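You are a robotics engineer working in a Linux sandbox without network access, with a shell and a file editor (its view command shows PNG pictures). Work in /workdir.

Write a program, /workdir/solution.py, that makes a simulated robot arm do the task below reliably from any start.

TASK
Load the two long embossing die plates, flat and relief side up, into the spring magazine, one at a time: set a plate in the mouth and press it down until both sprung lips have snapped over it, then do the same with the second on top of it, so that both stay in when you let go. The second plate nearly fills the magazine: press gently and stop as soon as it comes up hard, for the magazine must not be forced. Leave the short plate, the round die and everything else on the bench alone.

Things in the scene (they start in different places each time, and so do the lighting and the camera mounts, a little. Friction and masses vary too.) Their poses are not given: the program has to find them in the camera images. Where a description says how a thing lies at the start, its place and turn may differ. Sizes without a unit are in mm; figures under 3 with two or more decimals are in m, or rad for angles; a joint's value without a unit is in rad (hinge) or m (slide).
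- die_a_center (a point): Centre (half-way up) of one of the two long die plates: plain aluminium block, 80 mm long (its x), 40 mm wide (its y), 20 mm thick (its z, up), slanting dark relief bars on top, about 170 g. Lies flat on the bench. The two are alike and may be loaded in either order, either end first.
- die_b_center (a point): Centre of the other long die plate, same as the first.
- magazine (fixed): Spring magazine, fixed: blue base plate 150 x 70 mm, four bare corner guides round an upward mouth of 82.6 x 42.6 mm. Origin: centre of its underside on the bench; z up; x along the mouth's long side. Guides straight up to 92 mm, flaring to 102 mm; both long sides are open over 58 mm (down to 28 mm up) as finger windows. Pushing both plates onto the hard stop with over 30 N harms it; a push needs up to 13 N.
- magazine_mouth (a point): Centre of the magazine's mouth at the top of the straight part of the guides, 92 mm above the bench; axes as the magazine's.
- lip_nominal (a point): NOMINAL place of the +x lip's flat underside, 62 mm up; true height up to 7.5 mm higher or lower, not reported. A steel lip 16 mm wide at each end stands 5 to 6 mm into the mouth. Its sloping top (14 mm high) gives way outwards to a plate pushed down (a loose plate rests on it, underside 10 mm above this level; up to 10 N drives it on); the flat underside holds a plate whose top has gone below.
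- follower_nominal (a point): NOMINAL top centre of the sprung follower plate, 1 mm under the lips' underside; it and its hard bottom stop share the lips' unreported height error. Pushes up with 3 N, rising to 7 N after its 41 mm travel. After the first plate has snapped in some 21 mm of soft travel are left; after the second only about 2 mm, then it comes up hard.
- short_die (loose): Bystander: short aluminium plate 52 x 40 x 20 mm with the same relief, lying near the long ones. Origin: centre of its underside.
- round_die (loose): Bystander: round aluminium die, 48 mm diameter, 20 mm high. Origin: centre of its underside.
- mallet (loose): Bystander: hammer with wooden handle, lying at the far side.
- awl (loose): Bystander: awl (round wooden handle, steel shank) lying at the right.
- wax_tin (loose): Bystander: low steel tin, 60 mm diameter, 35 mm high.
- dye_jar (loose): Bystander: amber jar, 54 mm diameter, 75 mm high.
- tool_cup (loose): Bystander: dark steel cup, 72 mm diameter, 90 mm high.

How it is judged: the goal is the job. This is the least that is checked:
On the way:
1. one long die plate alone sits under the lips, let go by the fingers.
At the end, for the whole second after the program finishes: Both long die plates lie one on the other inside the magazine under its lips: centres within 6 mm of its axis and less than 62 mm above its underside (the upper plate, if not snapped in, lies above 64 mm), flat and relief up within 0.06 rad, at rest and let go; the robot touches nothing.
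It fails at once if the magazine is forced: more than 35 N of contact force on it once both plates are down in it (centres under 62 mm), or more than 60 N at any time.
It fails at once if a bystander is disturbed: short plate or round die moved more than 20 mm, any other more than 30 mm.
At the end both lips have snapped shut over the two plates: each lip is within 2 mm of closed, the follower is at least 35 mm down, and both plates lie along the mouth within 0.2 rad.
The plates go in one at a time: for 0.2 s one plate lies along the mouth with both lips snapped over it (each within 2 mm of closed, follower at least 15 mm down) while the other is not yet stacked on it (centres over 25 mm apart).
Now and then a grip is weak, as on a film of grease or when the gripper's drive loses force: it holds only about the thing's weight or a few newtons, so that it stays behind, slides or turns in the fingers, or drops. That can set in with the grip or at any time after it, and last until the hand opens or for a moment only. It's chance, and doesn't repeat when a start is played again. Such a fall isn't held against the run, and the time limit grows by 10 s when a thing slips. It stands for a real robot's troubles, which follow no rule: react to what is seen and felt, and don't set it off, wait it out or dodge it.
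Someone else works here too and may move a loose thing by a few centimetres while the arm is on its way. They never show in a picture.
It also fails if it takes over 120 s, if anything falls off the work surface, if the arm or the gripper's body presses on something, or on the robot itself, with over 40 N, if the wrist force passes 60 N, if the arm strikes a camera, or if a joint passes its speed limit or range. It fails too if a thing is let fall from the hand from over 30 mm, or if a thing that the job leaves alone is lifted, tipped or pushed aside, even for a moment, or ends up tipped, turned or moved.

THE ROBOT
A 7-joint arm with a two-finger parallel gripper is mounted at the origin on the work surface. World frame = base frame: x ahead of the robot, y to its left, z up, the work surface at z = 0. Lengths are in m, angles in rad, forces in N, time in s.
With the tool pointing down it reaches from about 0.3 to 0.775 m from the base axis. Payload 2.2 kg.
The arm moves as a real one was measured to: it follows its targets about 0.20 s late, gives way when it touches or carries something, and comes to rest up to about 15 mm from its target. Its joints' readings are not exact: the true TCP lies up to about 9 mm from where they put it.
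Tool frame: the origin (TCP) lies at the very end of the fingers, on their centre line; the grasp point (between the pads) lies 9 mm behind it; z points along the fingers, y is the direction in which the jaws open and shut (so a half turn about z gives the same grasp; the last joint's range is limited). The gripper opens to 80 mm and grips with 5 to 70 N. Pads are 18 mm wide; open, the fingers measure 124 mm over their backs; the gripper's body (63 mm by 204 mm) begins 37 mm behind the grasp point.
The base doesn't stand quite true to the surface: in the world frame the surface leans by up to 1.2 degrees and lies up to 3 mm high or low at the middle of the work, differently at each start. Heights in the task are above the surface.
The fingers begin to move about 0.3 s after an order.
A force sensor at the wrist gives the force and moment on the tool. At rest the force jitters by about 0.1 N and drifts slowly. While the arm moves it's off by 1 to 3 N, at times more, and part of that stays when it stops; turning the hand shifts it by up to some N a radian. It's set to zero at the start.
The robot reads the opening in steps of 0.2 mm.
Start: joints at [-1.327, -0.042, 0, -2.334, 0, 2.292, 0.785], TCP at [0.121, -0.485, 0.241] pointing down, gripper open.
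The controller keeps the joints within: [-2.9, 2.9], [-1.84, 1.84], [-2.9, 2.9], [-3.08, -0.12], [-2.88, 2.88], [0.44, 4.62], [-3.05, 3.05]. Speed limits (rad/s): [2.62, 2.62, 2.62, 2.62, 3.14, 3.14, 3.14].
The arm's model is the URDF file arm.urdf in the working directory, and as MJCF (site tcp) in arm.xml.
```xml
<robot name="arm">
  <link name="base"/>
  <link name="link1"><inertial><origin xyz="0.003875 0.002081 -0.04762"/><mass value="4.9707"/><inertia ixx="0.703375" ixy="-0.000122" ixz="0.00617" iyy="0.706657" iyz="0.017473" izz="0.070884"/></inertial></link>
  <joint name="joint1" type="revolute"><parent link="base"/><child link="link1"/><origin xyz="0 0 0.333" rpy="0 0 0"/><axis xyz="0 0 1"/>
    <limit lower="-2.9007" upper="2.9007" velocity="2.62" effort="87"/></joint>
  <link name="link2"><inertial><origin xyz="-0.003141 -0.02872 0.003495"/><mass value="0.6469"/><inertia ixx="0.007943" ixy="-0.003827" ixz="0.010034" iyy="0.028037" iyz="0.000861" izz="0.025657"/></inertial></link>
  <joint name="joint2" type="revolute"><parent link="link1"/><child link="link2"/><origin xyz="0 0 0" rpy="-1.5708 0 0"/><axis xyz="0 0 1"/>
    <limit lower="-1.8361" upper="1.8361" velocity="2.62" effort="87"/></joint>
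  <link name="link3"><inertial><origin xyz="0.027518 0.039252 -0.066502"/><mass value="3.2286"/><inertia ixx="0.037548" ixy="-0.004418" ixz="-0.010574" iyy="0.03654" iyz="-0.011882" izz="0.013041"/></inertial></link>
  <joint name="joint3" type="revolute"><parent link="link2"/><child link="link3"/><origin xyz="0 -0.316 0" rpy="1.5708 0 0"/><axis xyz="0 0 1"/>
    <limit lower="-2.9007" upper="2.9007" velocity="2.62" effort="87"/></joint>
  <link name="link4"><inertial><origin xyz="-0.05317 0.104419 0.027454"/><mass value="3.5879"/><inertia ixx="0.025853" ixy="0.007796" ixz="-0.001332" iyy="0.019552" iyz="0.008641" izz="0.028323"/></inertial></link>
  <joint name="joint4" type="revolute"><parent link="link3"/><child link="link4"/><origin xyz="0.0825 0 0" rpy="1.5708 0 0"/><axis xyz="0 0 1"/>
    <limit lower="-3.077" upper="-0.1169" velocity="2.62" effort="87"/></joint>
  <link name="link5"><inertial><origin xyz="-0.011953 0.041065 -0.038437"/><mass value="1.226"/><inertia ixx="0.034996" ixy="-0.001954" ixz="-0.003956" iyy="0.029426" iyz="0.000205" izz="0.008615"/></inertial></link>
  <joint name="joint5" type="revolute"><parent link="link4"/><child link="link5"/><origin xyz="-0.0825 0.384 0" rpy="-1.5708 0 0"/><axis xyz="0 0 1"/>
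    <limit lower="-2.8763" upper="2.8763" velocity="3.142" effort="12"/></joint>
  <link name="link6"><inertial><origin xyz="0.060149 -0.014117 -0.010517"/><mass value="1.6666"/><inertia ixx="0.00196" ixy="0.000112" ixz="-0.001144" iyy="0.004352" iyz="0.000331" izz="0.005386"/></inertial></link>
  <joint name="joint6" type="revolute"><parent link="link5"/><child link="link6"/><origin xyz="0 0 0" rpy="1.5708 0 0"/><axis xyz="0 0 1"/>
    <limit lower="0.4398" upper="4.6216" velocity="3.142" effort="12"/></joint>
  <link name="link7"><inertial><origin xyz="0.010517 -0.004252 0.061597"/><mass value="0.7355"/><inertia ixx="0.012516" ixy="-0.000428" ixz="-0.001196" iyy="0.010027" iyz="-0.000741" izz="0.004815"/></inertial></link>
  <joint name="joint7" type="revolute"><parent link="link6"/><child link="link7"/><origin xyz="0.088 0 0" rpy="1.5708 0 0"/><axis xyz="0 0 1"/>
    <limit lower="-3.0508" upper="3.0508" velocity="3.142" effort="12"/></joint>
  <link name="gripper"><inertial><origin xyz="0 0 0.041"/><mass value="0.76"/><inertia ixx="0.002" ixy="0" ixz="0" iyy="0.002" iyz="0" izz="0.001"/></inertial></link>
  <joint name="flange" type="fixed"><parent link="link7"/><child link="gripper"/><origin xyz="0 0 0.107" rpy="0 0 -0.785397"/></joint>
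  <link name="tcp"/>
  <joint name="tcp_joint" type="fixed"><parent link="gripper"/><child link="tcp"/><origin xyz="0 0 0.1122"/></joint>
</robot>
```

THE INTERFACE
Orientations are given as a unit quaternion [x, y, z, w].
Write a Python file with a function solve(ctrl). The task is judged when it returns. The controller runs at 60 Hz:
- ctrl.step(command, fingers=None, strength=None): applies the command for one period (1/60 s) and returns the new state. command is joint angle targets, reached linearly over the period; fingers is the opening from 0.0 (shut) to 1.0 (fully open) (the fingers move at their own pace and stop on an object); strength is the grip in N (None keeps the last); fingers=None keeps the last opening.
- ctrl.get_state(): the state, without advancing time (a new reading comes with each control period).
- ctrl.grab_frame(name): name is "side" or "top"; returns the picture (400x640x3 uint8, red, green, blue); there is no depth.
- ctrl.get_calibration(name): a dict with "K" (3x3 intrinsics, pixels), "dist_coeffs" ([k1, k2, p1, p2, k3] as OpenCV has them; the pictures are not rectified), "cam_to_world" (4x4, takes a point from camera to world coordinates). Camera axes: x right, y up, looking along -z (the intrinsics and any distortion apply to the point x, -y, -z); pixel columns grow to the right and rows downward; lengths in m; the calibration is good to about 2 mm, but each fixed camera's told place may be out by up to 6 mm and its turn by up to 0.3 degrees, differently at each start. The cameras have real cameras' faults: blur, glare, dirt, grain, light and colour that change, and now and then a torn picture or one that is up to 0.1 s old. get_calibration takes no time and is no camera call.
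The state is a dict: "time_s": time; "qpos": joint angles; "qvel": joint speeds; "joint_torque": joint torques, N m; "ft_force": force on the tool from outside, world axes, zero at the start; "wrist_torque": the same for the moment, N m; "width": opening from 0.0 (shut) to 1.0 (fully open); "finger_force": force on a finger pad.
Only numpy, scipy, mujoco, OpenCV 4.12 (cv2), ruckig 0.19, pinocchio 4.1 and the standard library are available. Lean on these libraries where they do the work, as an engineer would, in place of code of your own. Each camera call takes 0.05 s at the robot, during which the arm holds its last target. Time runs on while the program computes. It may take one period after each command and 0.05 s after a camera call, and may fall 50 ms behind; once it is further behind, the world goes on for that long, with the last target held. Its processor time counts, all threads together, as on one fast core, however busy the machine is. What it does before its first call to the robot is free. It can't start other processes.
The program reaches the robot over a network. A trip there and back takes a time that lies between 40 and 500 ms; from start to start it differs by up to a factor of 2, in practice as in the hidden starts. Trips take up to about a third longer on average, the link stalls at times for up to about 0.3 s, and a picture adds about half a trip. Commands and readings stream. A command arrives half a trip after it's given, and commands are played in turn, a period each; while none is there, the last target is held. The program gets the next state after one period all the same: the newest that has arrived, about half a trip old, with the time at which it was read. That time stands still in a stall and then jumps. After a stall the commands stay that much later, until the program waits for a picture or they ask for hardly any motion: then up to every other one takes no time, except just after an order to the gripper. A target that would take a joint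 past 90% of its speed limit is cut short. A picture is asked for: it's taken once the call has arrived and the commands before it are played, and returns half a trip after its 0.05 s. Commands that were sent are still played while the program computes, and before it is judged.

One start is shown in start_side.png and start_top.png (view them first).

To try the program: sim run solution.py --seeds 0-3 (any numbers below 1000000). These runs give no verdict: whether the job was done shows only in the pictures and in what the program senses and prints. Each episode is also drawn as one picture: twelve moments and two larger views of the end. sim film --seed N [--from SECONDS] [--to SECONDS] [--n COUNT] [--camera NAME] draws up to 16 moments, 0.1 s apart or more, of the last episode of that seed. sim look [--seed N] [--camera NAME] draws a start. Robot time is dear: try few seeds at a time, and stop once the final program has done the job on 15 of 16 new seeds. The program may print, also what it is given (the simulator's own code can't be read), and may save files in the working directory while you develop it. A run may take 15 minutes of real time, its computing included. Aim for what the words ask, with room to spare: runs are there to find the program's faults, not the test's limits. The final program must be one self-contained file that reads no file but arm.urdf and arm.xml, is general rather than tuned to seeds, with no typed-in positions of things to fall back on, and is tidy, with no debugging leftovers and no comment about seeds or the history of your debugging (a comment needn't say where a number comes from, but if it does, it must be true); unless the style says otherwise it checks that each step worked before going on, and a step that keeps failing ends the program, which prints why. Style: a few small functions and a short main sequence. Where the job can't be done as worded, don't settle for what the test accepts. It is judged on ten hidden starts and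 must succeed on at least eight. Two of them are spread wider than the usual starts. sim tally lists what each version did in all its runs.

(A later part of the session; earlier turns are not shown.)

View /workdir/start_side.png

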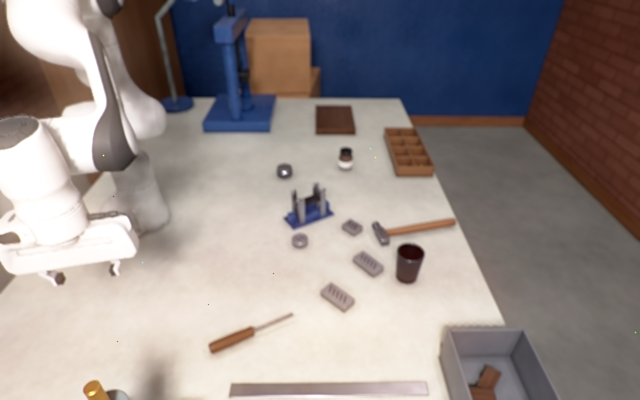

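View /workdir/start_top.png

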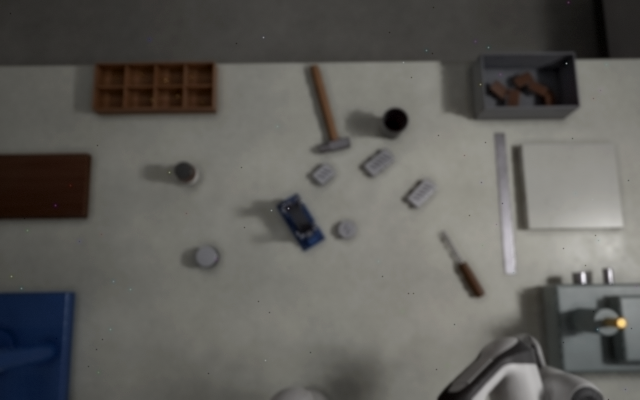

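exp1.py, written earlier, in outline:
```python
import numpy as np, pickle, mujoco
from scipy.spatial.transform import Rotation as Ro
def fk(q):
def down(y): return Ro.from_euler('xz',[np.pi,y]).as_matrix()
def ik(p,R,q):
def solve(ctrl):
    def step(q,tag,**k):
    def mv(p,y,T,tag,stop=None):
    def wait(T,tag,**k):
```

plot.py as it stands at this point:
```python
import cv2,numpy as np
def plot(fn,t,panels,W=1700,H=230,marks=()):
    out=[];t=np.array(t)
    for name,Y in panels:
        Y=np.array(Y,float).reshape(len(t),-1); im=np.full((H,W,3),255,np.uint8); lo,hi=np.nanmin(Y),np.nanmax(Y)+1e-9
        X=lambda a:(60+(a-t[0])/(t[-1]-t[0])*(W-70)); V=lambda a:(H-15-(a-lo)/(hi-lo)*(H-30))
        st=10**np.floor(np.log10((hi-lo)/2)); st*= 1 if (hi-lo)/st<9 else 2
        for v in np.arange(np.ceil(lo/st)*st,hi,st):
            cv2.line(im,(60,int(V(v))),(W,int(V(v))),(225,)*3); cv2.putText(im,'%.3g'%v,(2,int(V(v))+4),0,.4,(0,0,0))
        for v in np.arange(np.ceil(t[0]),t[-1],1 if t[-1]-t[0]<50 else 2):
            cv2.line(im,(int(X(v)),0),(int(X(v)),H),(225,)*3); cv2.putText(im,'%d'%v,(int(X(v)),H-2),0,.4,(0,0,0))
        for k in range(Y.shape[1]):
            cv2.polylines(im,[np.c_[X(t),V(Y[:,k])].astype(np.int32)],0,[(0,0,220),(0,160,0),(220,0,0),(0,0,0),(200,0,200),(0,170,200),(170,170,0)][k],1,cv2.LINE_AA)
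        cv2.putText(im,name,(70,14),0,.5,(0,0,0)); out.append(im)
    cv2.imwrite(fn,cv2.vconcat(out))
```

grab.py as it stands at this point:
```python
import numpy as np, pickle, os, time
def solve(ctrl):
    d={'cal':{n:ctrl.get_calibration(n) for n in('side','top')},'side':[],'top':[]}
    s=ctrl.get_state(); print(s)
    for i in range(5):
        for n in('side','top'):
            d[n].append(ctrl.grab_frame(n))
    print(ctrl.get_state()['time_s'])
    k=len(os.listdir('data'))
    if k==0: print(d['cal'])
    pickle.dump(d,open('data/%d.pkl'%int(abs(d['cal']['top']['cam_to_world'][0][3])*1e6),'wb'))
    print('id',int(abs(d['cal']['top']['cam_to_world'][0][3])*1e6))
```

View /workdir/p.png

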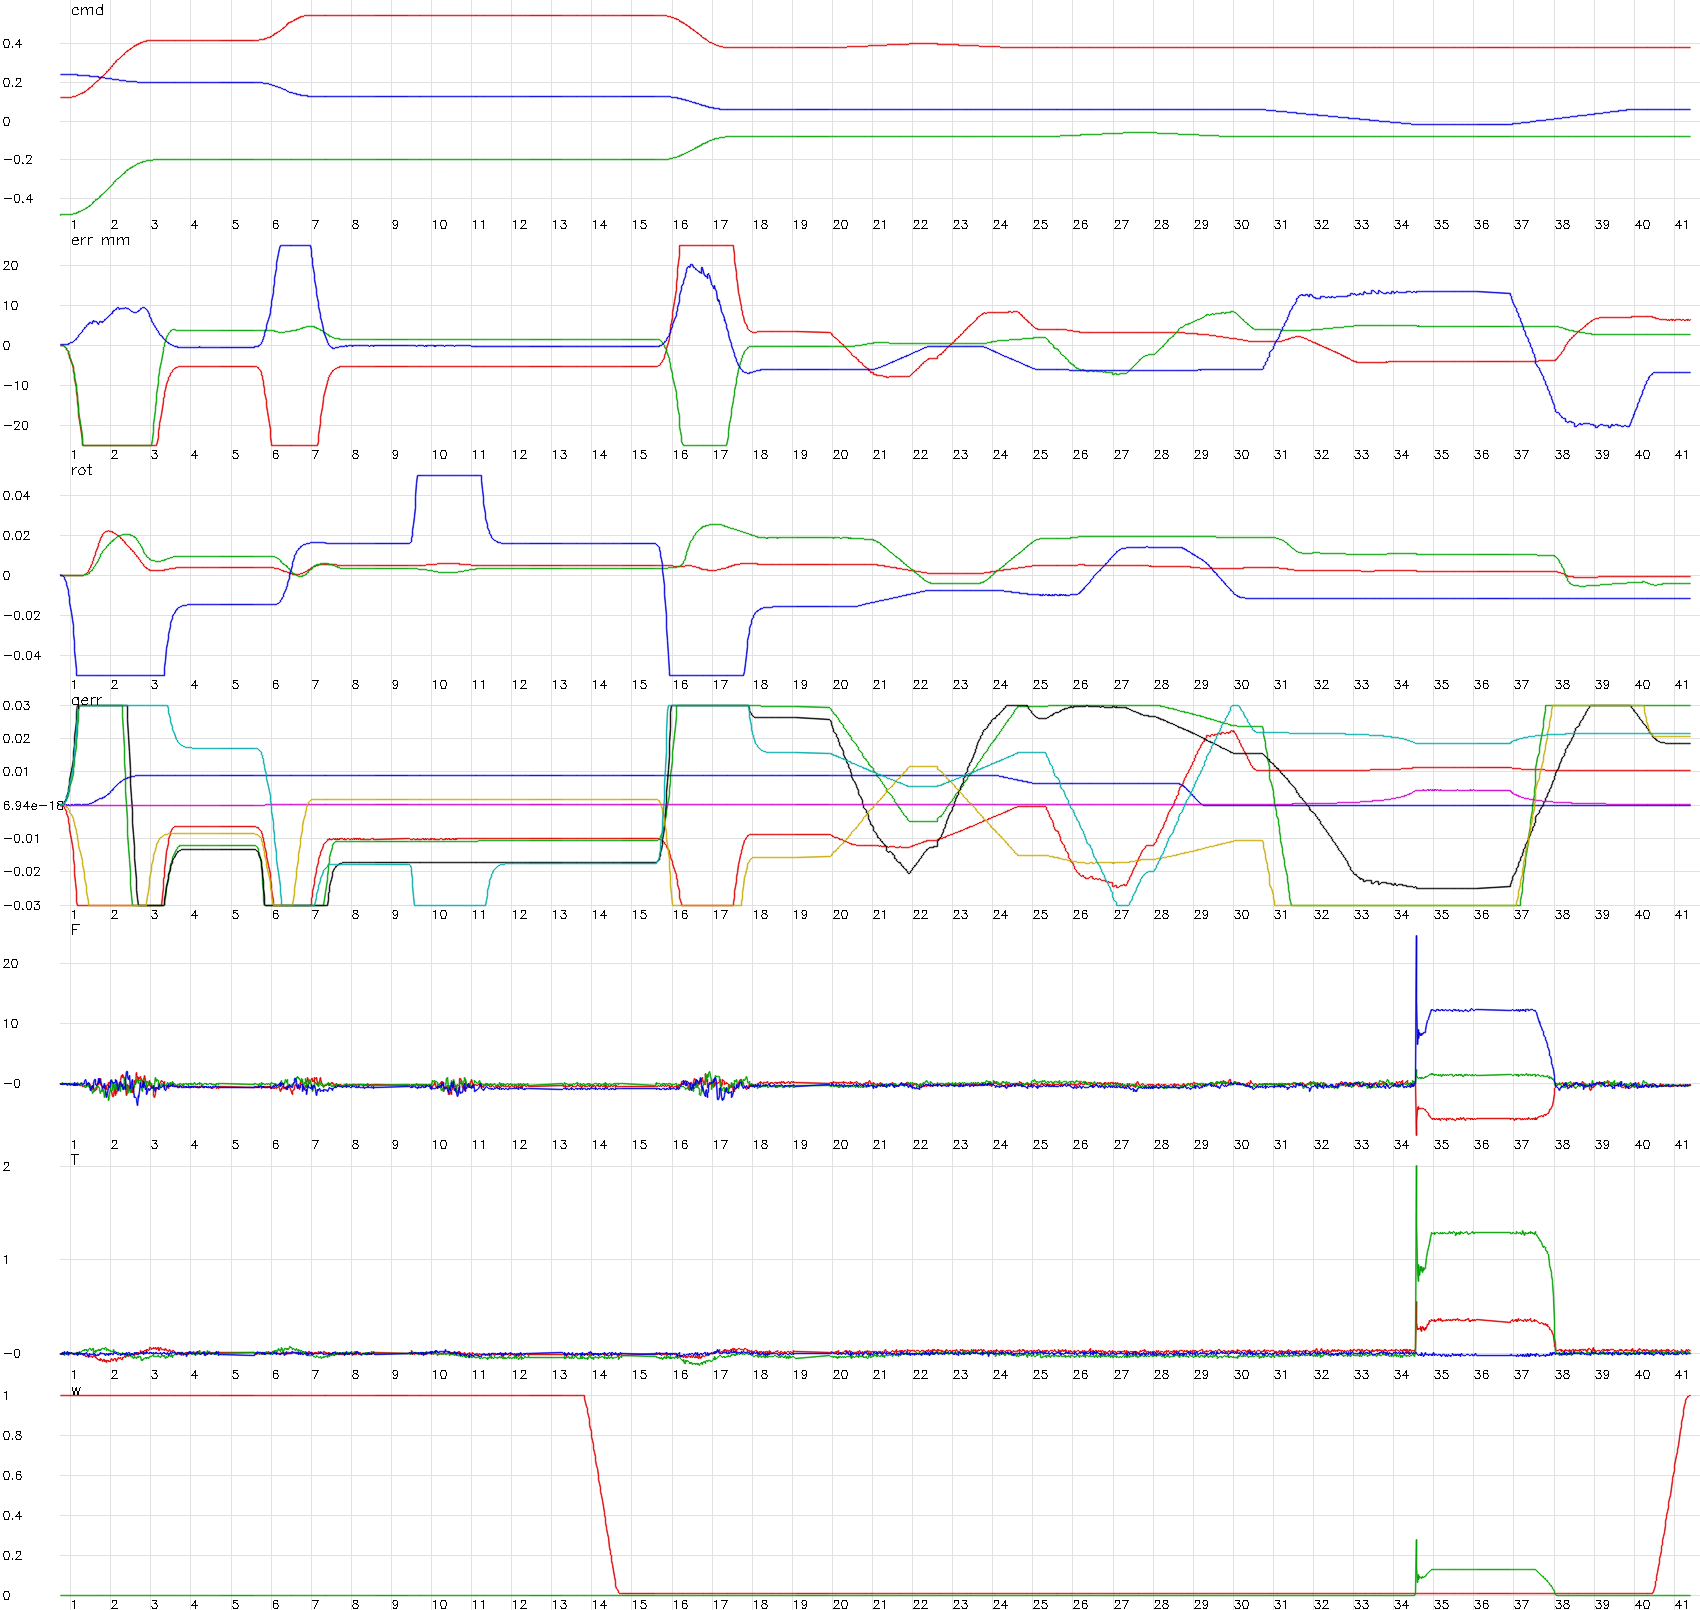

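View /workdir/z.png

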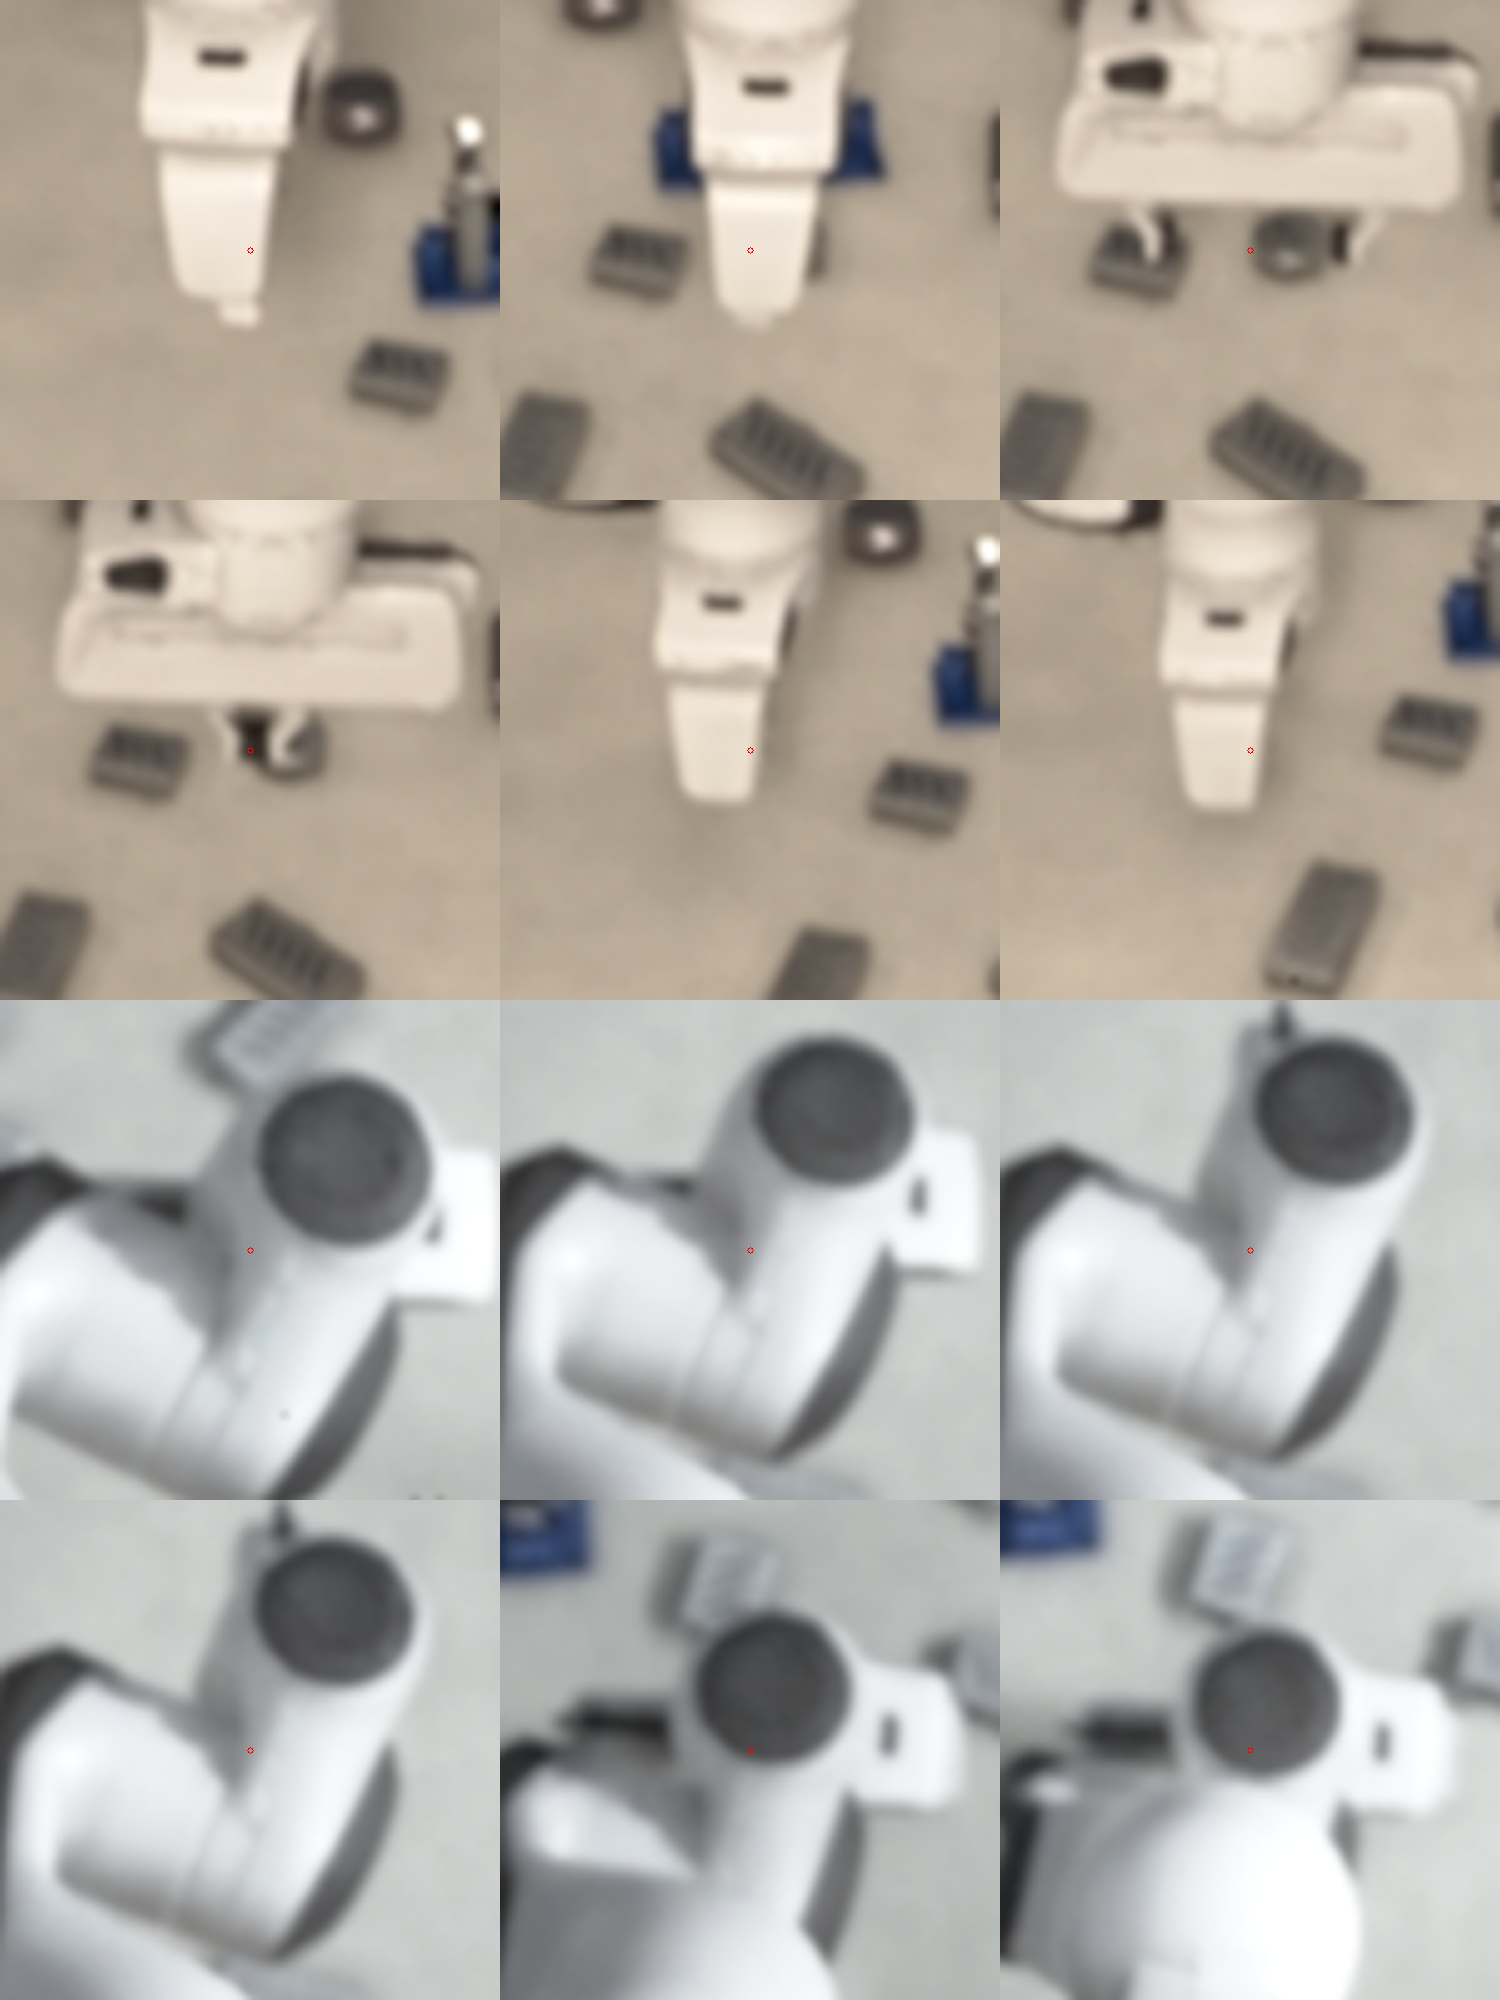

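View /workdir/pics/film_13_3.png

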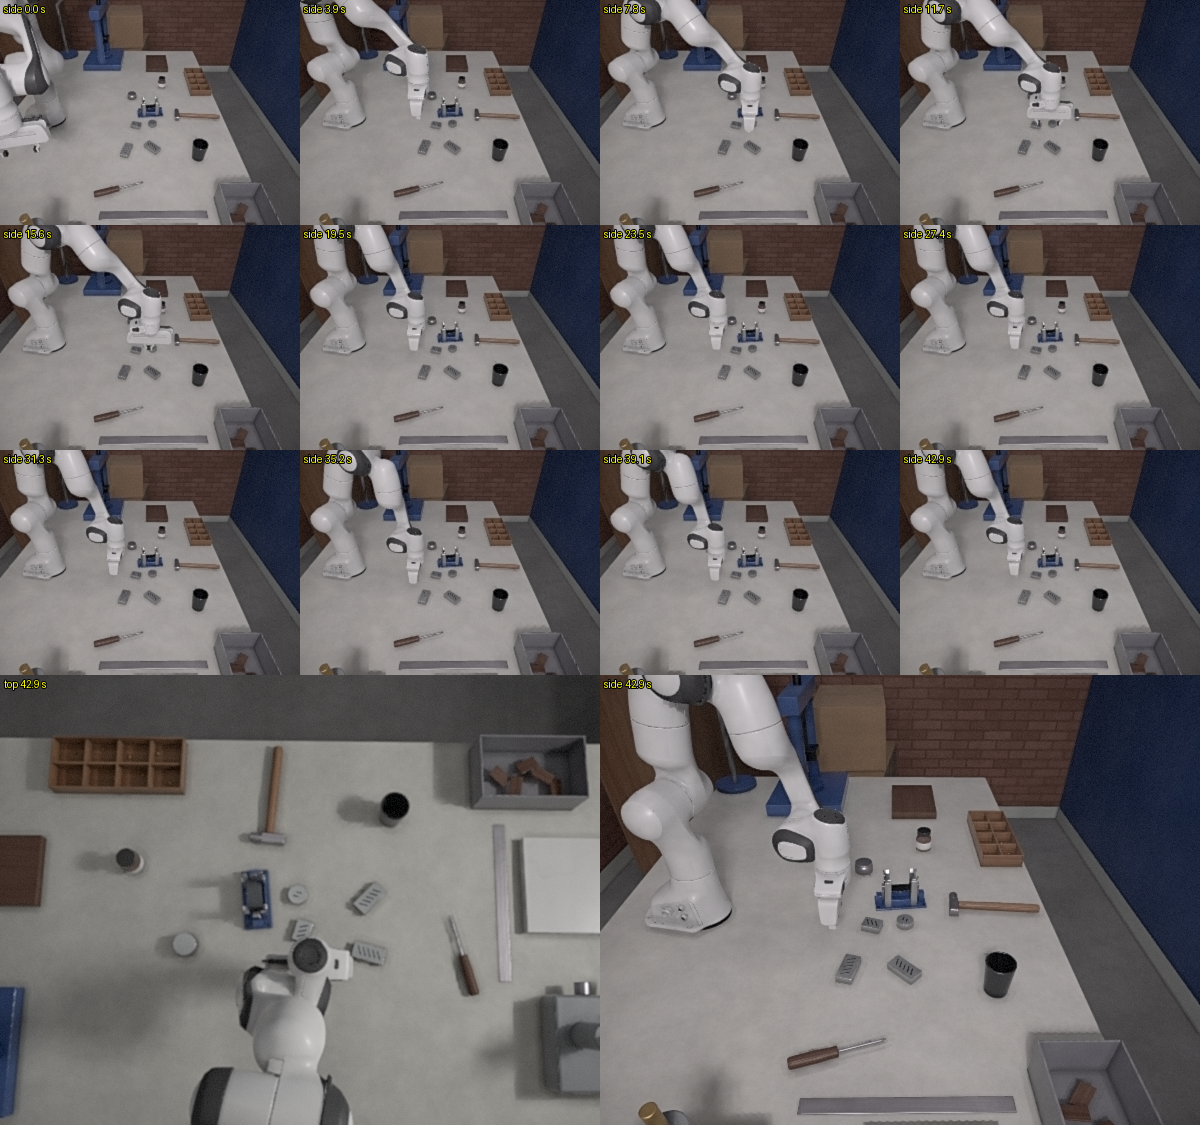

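```bash
cd /workdir; cat > a2.py <<'E'
from exp1 import *; from plot import *
L,I,cal=pickle.load(open('exp1.pkl','rb'))
t=np.array([s['time_s'] for _,_,s in L]); Q=np.array([s['qpos'] for _,_,s in L]);C=np.array([q for _,q,s in L]);V=np.array([s['qvel'] for _,_,s in L])
print(np.round(np.diff(t)[100:160]*60,1))
Kq=np.diag([40,30,50,25,35,25,10.]);
for Kx in (750,400):
  KX=np.diag([Kx]*3+[15]*3)
  tau=[];ext=[]
  for i in range(len(t)):
    J=fk(Q[i])[2]; K=Kq+J.T@KX@J
    tau.append(K@(C[max(i-18,0)]-Q[i]))
    s=L[i][2]; ext.append(J[:3].T@s['ft_force'])
  tau=np.array(tau);ext=np.array(ext)
  if Kx==750: T=tau+ext
  for tt in(5,9,15,19.5,22.5,25,27.7,30.4,36,41):
    i=np.searchsorted(t,tt);print(Kx,tt,(tau+ext)[i].round(2))
plot('p.png',t,[('j%d'%(j+1),np.clip(np.c_[T[:,j],V[:,j]*20],-4,4)) for j in range(7)])
i=np.searchsorted(t,36);s=L[i][2];print(s,fk(s['qpos'])[:2])
E
python3 a2.py
```

View /workdir/p.png

```text
[1.  1.  1.  1.  1.5 1.  1.  1.  1.  1.  1.  1.  1.  1.  1.  1.  1.  1.
 1.  1.  1.  1.  1.  0.5 1.  1.  1.5 1.  1.  0.5 0.5 1.  1.  1.5 1.  1.
 1.  1.  1.  1.  1.  1.  1.  0.5 1.  1.  2.  1.  1.  0.  0.  0.5 1.  1.
 3.  1.  0.5 1.  1.  2. ]
750 5 [ 0.04 -0.27 -0.66  2.32 -0.23  1.27 -0.39]
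750 9 [ 0.28 -0.39 -0.56  2.23  0.16  0.86  0.41]
750 15 [ 0.16 -0.23 -0.69  2.1   0.15  0.83  0.41]
750 19.5 [ 0.35 -2.32 -0.47 -0.53 -0.23  0.56 -0.4 ]
750 22.5 [ 0.67 -0.38 -0.18  1.46 -0.13  0.12 -0.17]
750 25 [-0.5  -1.91 -0.92 -1.22 -0.1   0.27 -0.3 ]
750 27.7 [ 0.93 -2.16  0.1  -0.79  0.14  0.5   0.43]
750 30.4 [-1.91 -2.76 -1.55  1.08 -0.05  0.95 -0.42]
750 36 [-1.27  1.26 -1.07  0.03 -0.14  0.94 -0.36]
750 41 [-1.48 -1.81 -1.2  -1.67 -0.06 -1.05 -0.39]
400 5 [ 0.18  0.11 -0.51  1.23 -0.21  0.77 -0.39]
400 9 [ 0.19  0.05 -0.66  1.29  0.15  0.43  0.41]
400 15 [ 0.07  0.24 -0.78  1.14  0.14  0.39  0.41]
400 19.5 [ 0.42 -1.79 -0.4  -0.42 -0.23  0.63 -0.4 ]
400 22.5 [ 0.63 -0.02 -0.23  0.77 -0.13 -0.15 -0.17]
400 25 [-0.12 -1.49 -0.51 -0.91 -0.13  0.42 -0.3 ]
400 27.7 [ 0.55 -1.62 -0.32 -0.65  0.17  0.58  0.43]
400 30.4 [-1.24 -1.9  -0.81  0.52 -0.1   0.76 -0.42]
400 36 [-0.75  0.12 -0.42 -0.2  -0.24  0.93 -0.36]
400 41 [-0.94 -1.37 -0.6  -1.19 -0.11 -0.85 -0.39]
{'time_s': 36.0083, 'qpos': array([-1.97503489e-01,  3.81273115e-01, -4.14436247e-05, -2.70522724e+00,
       -4.45235067e-06,  3.07629393e+00,  5.99703068e-01]), 'qvel': array([-4.54888439e-04, -1.50920427e-04,  6.57576681e-04,  4.98600829e-04,
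       -3.55264769e-04, -3.33547951e-04,  5.68515676e-05]), 'joint_torque': array([ -1.11131671, -24.82795399,  -0.37456676,   8.9839937 ,
        -0.17002306,   3.12321168,  -0.35778732]), 'ft_force': array([-5.78434105,  1.46544888, 12.27726821]), 'wrist_torque': array([ 0.36236091,  1.27890769, -0.02482108]), 'finger_force': 6.399484784269589, 'width': 0.006521739130434782} (array([ 0.37598051, -0.07525511, -0.0033512 ]), array([[ 0.99987962, -0.01185551, -0.0100095 ],
       [-0.01183611, -0.99992796,  0.00199438],
       [-0.01003242, -0.00187567, -0.99994791]]))
```

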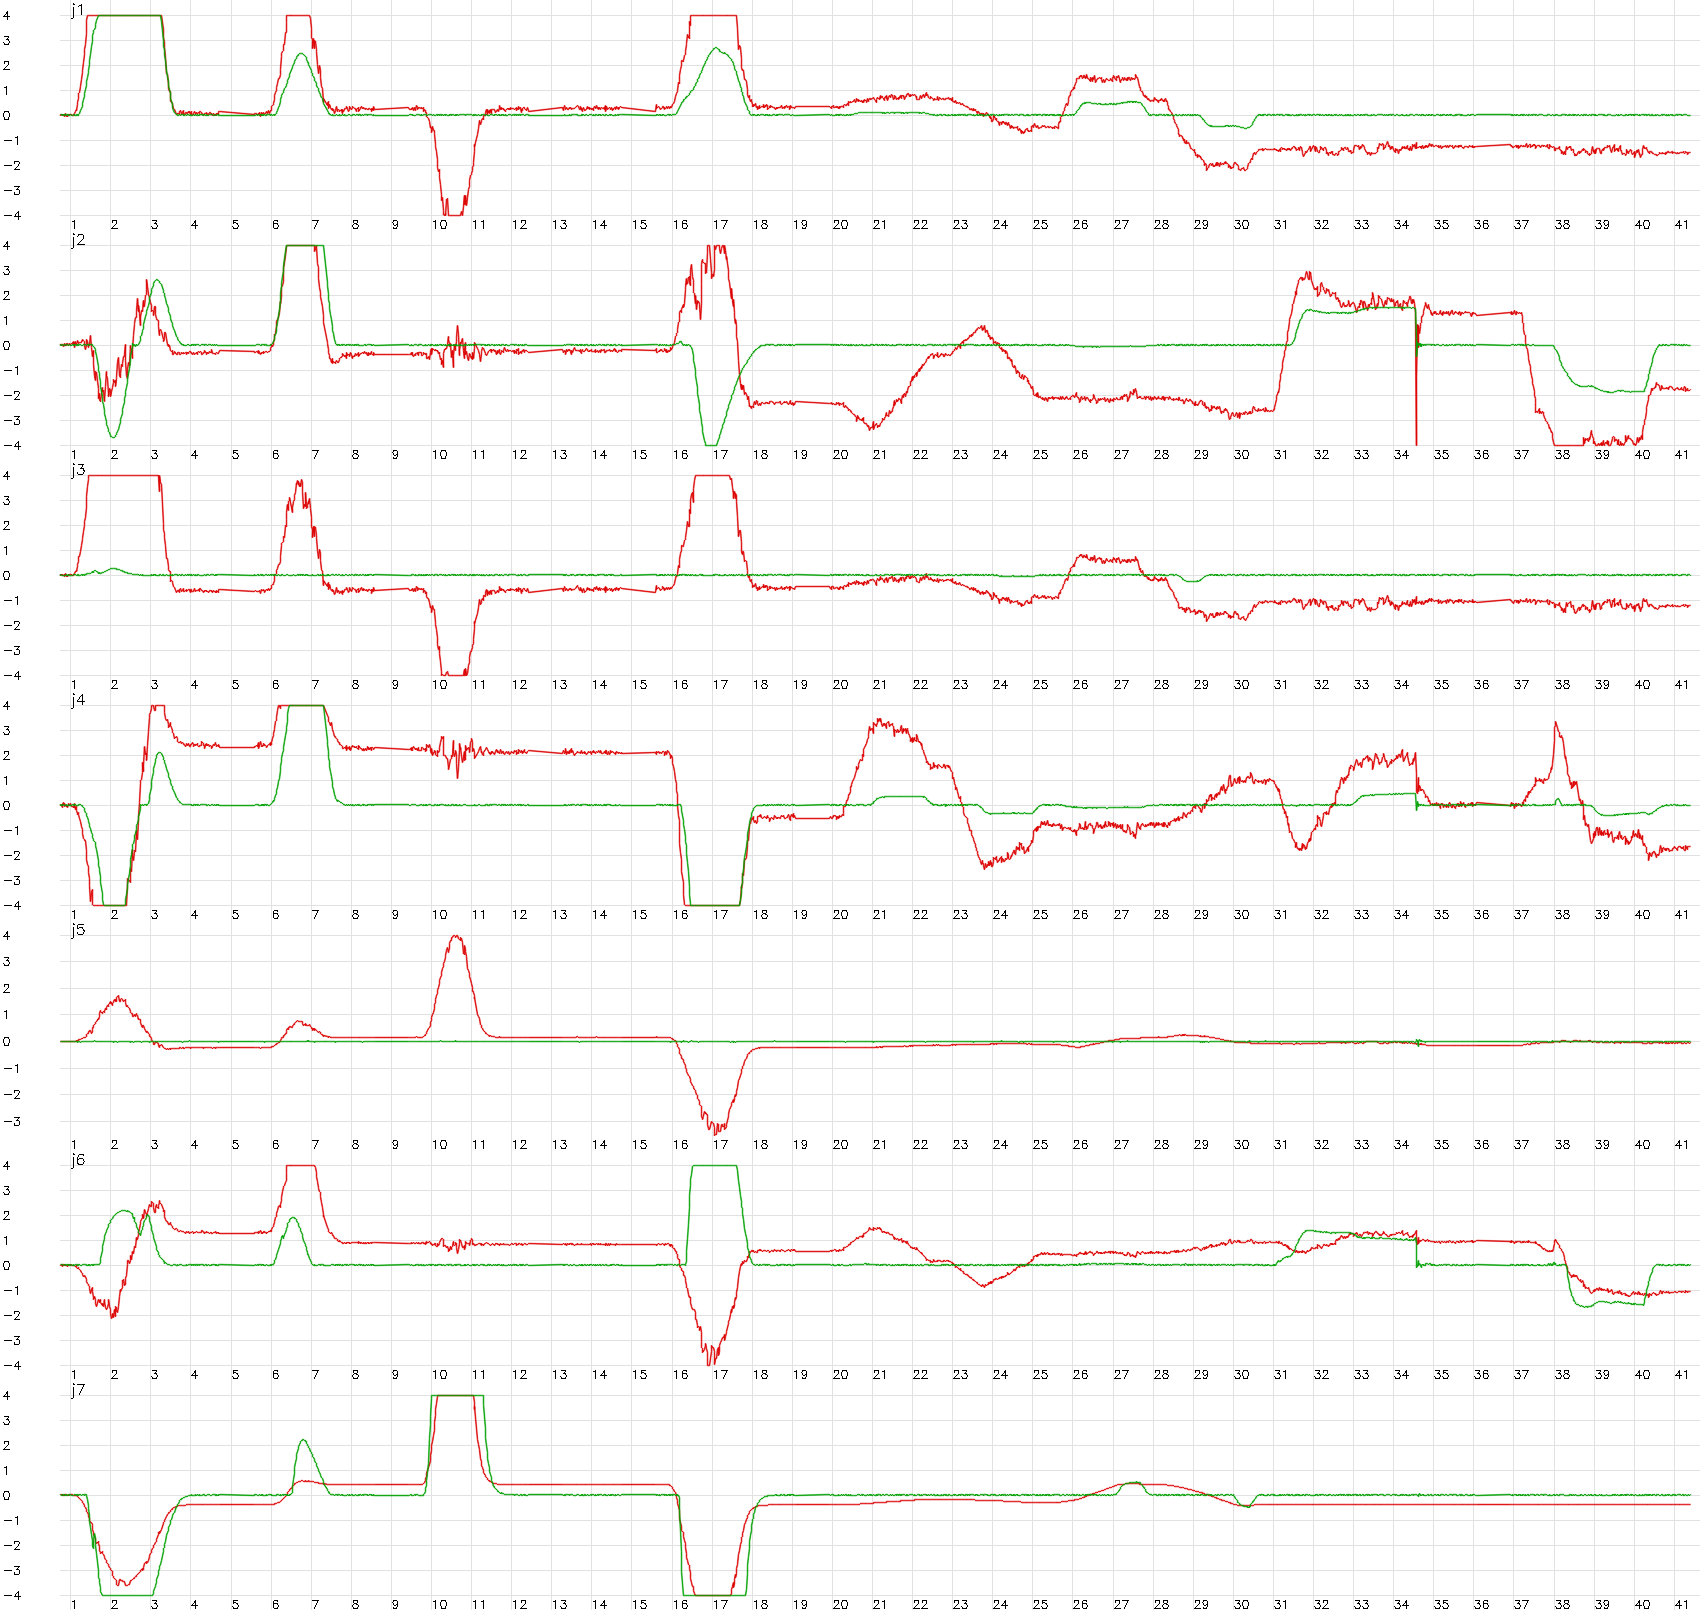

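```bash
cd /workdir; cat > a3.py <<'E'
from exp1 import *; from plot import *
L,I,cal=pickle.load(open('exp1.pkl','rb'))
t=np.array([s['time_s'] for _,_,s in L]); Q=np.array([s['qpos'] for _,_,s in L]);C=np.array([q for _,q,s in L]);V=np.array([s['qvel'] for _,_,s in L]);TA=np.array([s['joint_torque'] for _,_,s in L])
G=[];Js=[];Gx=[]
def grav(q,g):
    m.opt.gravity[:]=g; d.qpos[:]=q;d.qvel[:]=0;mujoco.mj_forward(m,d);return d.qfrc_bias.copy()
for q in Q: G.append(grav(q,[0,0,-9.81]));Gx.append([grav(q,[1,0,0]),grav(q,[0,1,0])]);Js.append(fk(q)[2])
G=np.array(G);Y=TA-G
for back in(0,.1122):
 for lag in(12,15,18,21,24):
  A=[];b=[];idx=[]
  for i in range(30,len(t)):
    if abs(V[i]).max()>.15: continue
    J=Js[i].copy(); r=np.array([0,0,back]); J[:3]+=np.cross(J[3:].T,r).T
    e=C[i-lag]-Q[i]
    A.append(np.c_[np.diag(e),J[:3].T@J[:3]@e,J[3:].T@J[3:]@e,-np.diag(V[i]),-J[:3].T@J[:3]@V[i],-J[3:].T@J[3:]@V[i],Gx[i][0],Gx[i][1]]);b.append(Y[i]);idx.append(i)
  A=np.concatenate(A);b=np.concatenate(b);x=np.linalg.lstsq(A,b,rcond=None)[0]
  print(back,lag,np.std(A@x-b).round(4),x.round(1).tolist())
plot('p.png',t,[('j%d'%(j+1),np.clip(np.c_[Y[:,j],V[:,j]*20],-3,3)) for j in range(7)])
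E
python3 a3.py
```

View /workdir/p.png

```text
0 12 0.173 [49.1, 41.6, 33.6, 26.3, 60.6, 24.3, 14.9, 207.3, 4.2, 15.7, 16.2, -5.9, 7.5, -2.3, 6.3, 5.0, 35.3, 0.1, 0.3, 0.1]
0 15 0.1214 [50.6, 41.6, 34.8, 27.9, 56.0, 23.9, 15.7, 225.5, 5.8, 12.8, 14.3, -7.4, 8.1, -2.0, 5.1, 4.0, 27.0, 0.6, 0.3, 0.1]
0 18 0.0949 [50.8, 41.7, 35.6, 28.6, 53.9, 23.7, 15.9, 235.1, 6.6, 9.3, 12.2, -10.6, 7.5, -2.0, 3.9, 2.9, 17.0, 0.7, 0.3, 0.1]
0 21 0.0993 [50.3, 41.7, 36.0, 28.7, 53.8, 23.8, 16.0, 238.4, 6.7, 5.6, 10.0, -14.7, 6.3, -2.0, 2.8, 1.8, 6.6, 0.7, 0.3, 0.1]
0 24 0.119 [49.7, 41.5, 35.9, 28.4, 54.2, 24.0, 15.9, 238.1, 6.5, 2.1, 7.7, -18.5, 4.8, -2.0, 1.7, 0.9, -3.3, 0.6, 0.3, 0.1]
0.1122 12 0.174 [42.5, 34.9, 39.6, 26.1, 58.3, 25.1, 12.9, 276.9, 7.0, 13.0, 13.8, 2.0, 5.3, -1.4, 5.4, 5.3, 64.7, 0.2, 0.3, 0.1]
0.1122 15 0.1072 [42.6, 33.1, 43.0, 27.0, 51.6, 24.5, 12.9, 320.6, 9.7, 10.2, 11.8, 2.3, 6.1, -1.5, 4.1, 4.2, 57.4, 0.9, 0.2, 0.1]
0.1122 18 0.0605 [42.1, 32.0, 45.2, 27.4, 47.9, 24.2, 12.7, 345.3, 11.2, 7.1, 10.1, -0.7, 5.9, -1.9, 2.8, 2.9, 43.4, 1.1, 0.2, 0.1]
0.1122 21 0.0638 [41.5, 31.8, 46.2, 27.4, 46.9, 24.2, 12.5, 353.0, 11.6, 3.9, 8.5, -5.6, 4.8, -2.3, 1.6, 1.8, 26.6, 1.1, 0.2, 0.1]
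0.1122 24 0.0936 [41.0, 31.8, 46.2, 27.1, 47.1, 24.4, 12.4, 351.6, 11.6, 0.9, 6.7, -10.6, 3.5, -2.3, 0.4, 0.9, 9.8, 0.8, 0.2, 0.1]
```

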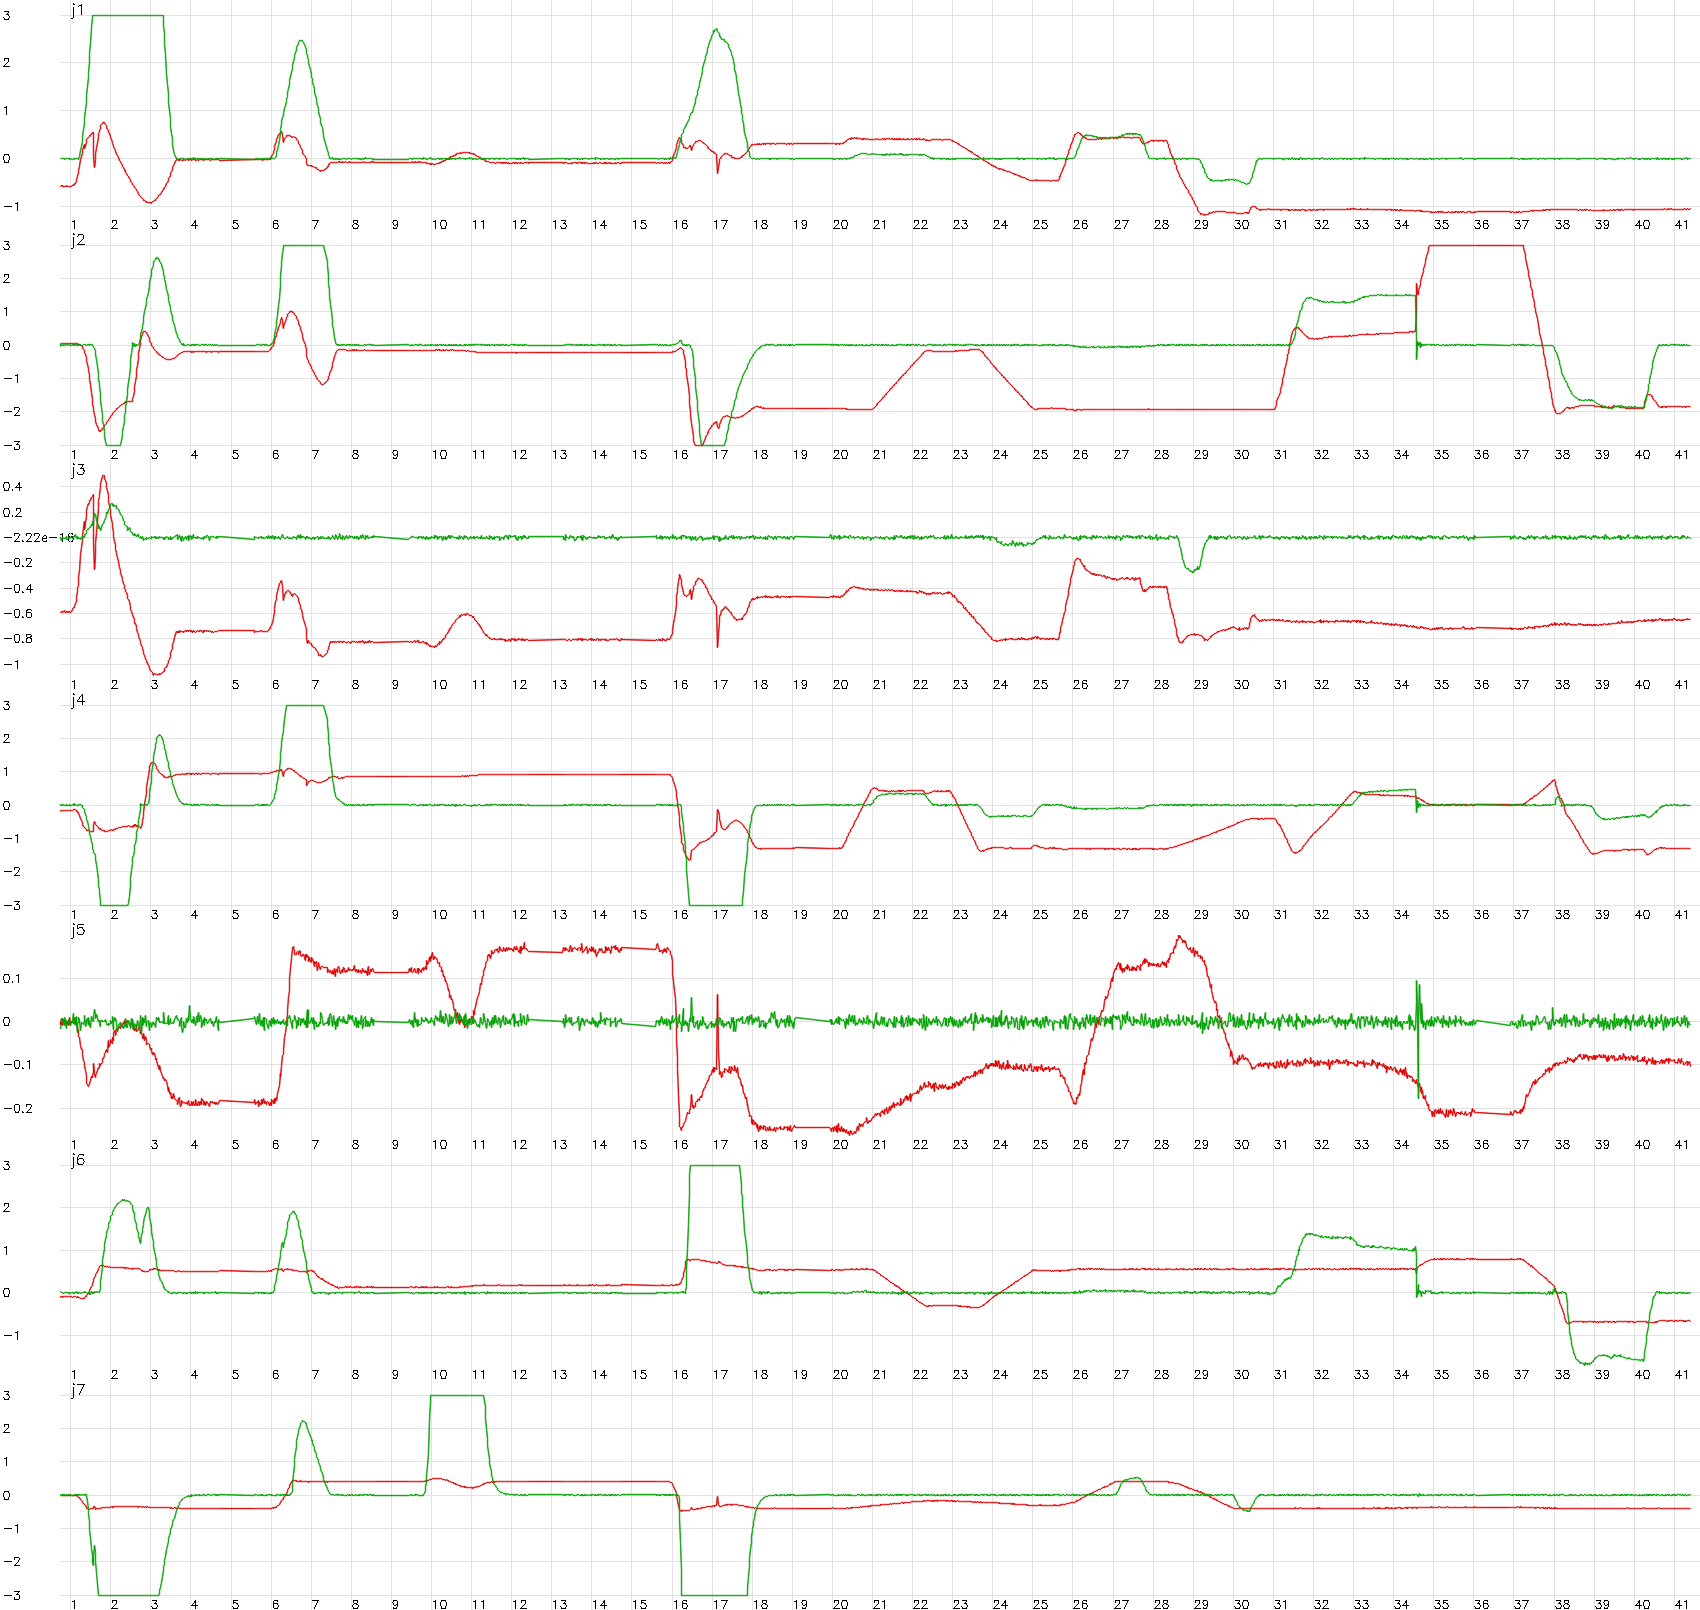

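```bash
cd /workdir; cat > a4.py <<'E'
from exp1 import *
L,I,cal=pickle.load(open('exp1.pkl','rb'))
np.set_printoptions(suppress=True,linewidth=160)
t=np.array([s['time_s'] for _,_,s in L]); Q=np.array([s['qpos'] for _,_,s in L]);C=np.array([q for _,q,s in L]);TA=np.array([s['joint_torque'] for _,_,s in L])
def grav(q,g):
    m.opt.gravity[:]=g; d.qpos[:]=q;d.qvel[:]=0;mujoco.mj_forward(m,d);return d.qfrc_bias.copy()
def Kof(q):
    J=fk(q)[2].copy();J[:3]+=np.cross(J[3:].T,[0,0,.1122]).T
    return np.diag([40,30,50,25,35,25,10.])+J.T@np.diag([400]*3+[15]*3)@J
s0=I[0][0];A=np.array([grav(s0['qpos'],e) for e in np.eye(3)]).T
g=np.linalg.lstsq(A,s0['joint_torque'],rcond=None)[0];print(g,(A@g-s0['joint_torque']).round(3))
for tt in(4.5,8.3,14.5,18.8,22.6,25.1,27.9,30.7,35.8,41):
    i=np.searchsorted(t,tt);k=Kof(Q[i])@(C[i-10]-Q[i]);print(tt,k.round(2),(TA[i]-grav(Q[i],g)-k).round(2))
for tau in ([-0.0776,-26.514,-0.1056,20.793,0.4712,2.2746,-0.003],[.444,-26.684,.432,20.712,.466,2.2608,-.004],[-.1456,-26.938,-.2022,20.5895,.4585,2.234,-.0046],[-.12,-26.386,-.152,20.847,.472,2.284,-.001]):
    g=np.linalg.lstsq(A,tau,rcond=None)[0];print(g,(A@g-tau).round(3))
for p in([.4,.1,.07],[.55,.1,.07],[.68,.2,.07]):
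    q=ik(np.array(p),down(0),Q[-1]);J=fk(q)[2];print(q.round(2));print((J@np.linalg.solve(Kof(q),J[:3].T)*1e3).round(2).T)
E
python3 a4.py
cat > grab.py <<'E'
import numpy as np, pickle
def solve(ctrl):
    d={'cal':{n:ctrl.get_calibration(n) for n in('side','top')},'side':[],'top':[],'s':ctrl.get_state()}
    for i in range(3):
        for n in('side','top'):
            d[n].append(ctrl.grab_frame(n))
    k=int(abs(d['cal']['top']['cam_to_world'][0][3])*1e6)
    pickle.dump(d,open('data/%d.pkl'%k,'wb')); print('id',k)
E
sim run grab.py --seeds 12-39 | awk '/^seed .*ran/{s=$2+0} /^ *id /{print "mv data/"$2".pkl data/s"s".pkl"}' | sh; ls data
```

```text
[ 0.21541452  0.00160718 -9.74903984] [ 0.001 -0.001 -0.001 -0.009  0.003  0.065  0.001]
4.5 [ 0.29  0.08 -0.41  1.28 -0.16  0.61 -0.39] [-0.1  -0.03 -0.12  0.04 -0.02 -0.05 -0.01]
8.3 [ 0.37  0.02 -0.48  1.25  0.15  0.25  0.41] [-0.16 -0.12 -0.12  0.   -0.03 -0.06 -0.01]
14.5 [ 0.35 -0.02 -0.5   1.27  0.15  0.26  0.41] [-0.18 -0.15 -0.09  0.05  0.03 -0.03 -0.  ]
18.8 [ 0.55 -1.8  -0.25 -0.74 -0.24  0.66 -0.4 ] [-0.13 -0.03 -0.13 -0.05  0.   -0.07 -0.01]
22.6 [ 0.62 -0.08 -0.24  0.97 -0.14 -0.18 -0.17] [-0.12 -0.03 -0.11 -0.06 -0.01 -0.07 -0.  ]
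25.1 [-0.23 -1.76 -0.59 -0.78 -0.1   0.62 -0.31] [-0.14 -0.08 -0.12  0.06 -0.01 -0.04 -0.01]
27.9 [ 0.6  -1.83 -0.18 -0.75  0.14  0.68  0.41] [-0.16 -0.01 -0.14 -0.05  0.   -0.06 -0.01]
30.7 [-0.84 -1.82 -0.45  0.14 -0.09  0.67 -0.4 ] [-0.13 -0.03 -0.12 -0.06 -0.01 -0.07 -0.  ]
35.8 [-0.87  3.16 -0.5   0.59 -0.21  0.9  -0.36] [-0.15 -0.05 -0.14 -0.07  0.01 -0.06 -0.01]
41 [-0.85 -1.76 -0.47 -0.73 -0.08 -0.54 -0.39] [-0.11 -0.02 -0.09 -0.07 -0.   -0.07 -0.01]
[ 0.01150877  0.0541019  -9.75318364] [ 0.006 -0.001 -0.005 -0.01   0.005  0.071  0.003]
[-0.15232234 -0.06332748 -9.7530728 ] [ 0.007 -0.001 -0.007 -0.009  0.     0.071  0.003]
[ 0.09172567 -0.11824795 -9.75215524] [-0.006 -0.001  0.006 -0.011  0.011  0.077  0.006]
[ 0.01217621  0.10949548 -9.75122321] [ 0.004 -0.001 -0.004 -0.01   0.007  0.071  0.001]
[ 0.25  0.16 -0.   -2.68  0.    2.84  1.03]
[[ 2.24  0.08  0.73  0.93 -4.36 -0.34]
 [ 0.08  1.93  0.18  0.89 -0.93  1.34]
 [ 0.73  0.18  1.42  0.67 -2.66 -0.  ]]
[ 0.18  0.44 -0.   -2.18  0.    2.63  0.97]
[[ 2.11 -0.04  0.65  0.53 -4.54 -0.17]
 [-0.04  2.31  0.12  1.75 -0.53  0.92]
 [ 0.65  0.12  1.79  0.41 -2.27 -0.  ]]
[ 0.29  0.8  -0.   -1.52  0.    2.33  1.07]
[[ 1.84 -0.21  0.57  0.59 -4.73 -0.19]
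 [-0.21  2.5   0.17  2.89 -0.59  0.63]
 [ 0.57  0.17  2.02  0.55 -1.86  0.  ]]
s0.pkl
s1.pkl
s10.pkl
s11.pkl
s12.pkl
s13.pkl
s14.pkl
s15.pkl
s16.pkl
s17.pkl
s18.pkl
s19.pkl
s2.pkl
s20.pkl
s21.pkl
s22.pkl
s23.pkl
s24.pkl
s25.pkl
s26.pkl
s27.pkl
s28.pkl
s29.pkl
s3.pkl
s30.pkl
s31.pkl
s32.pkl
s33.pkl
s34.pkl
s35.pkl
s36.pkl
s37.pkl
s38.pkl
s39.pkl
s4.pkl
s5.pkl
s6.pkl
s7.pkl
s8.pkl
s9.pkl
```

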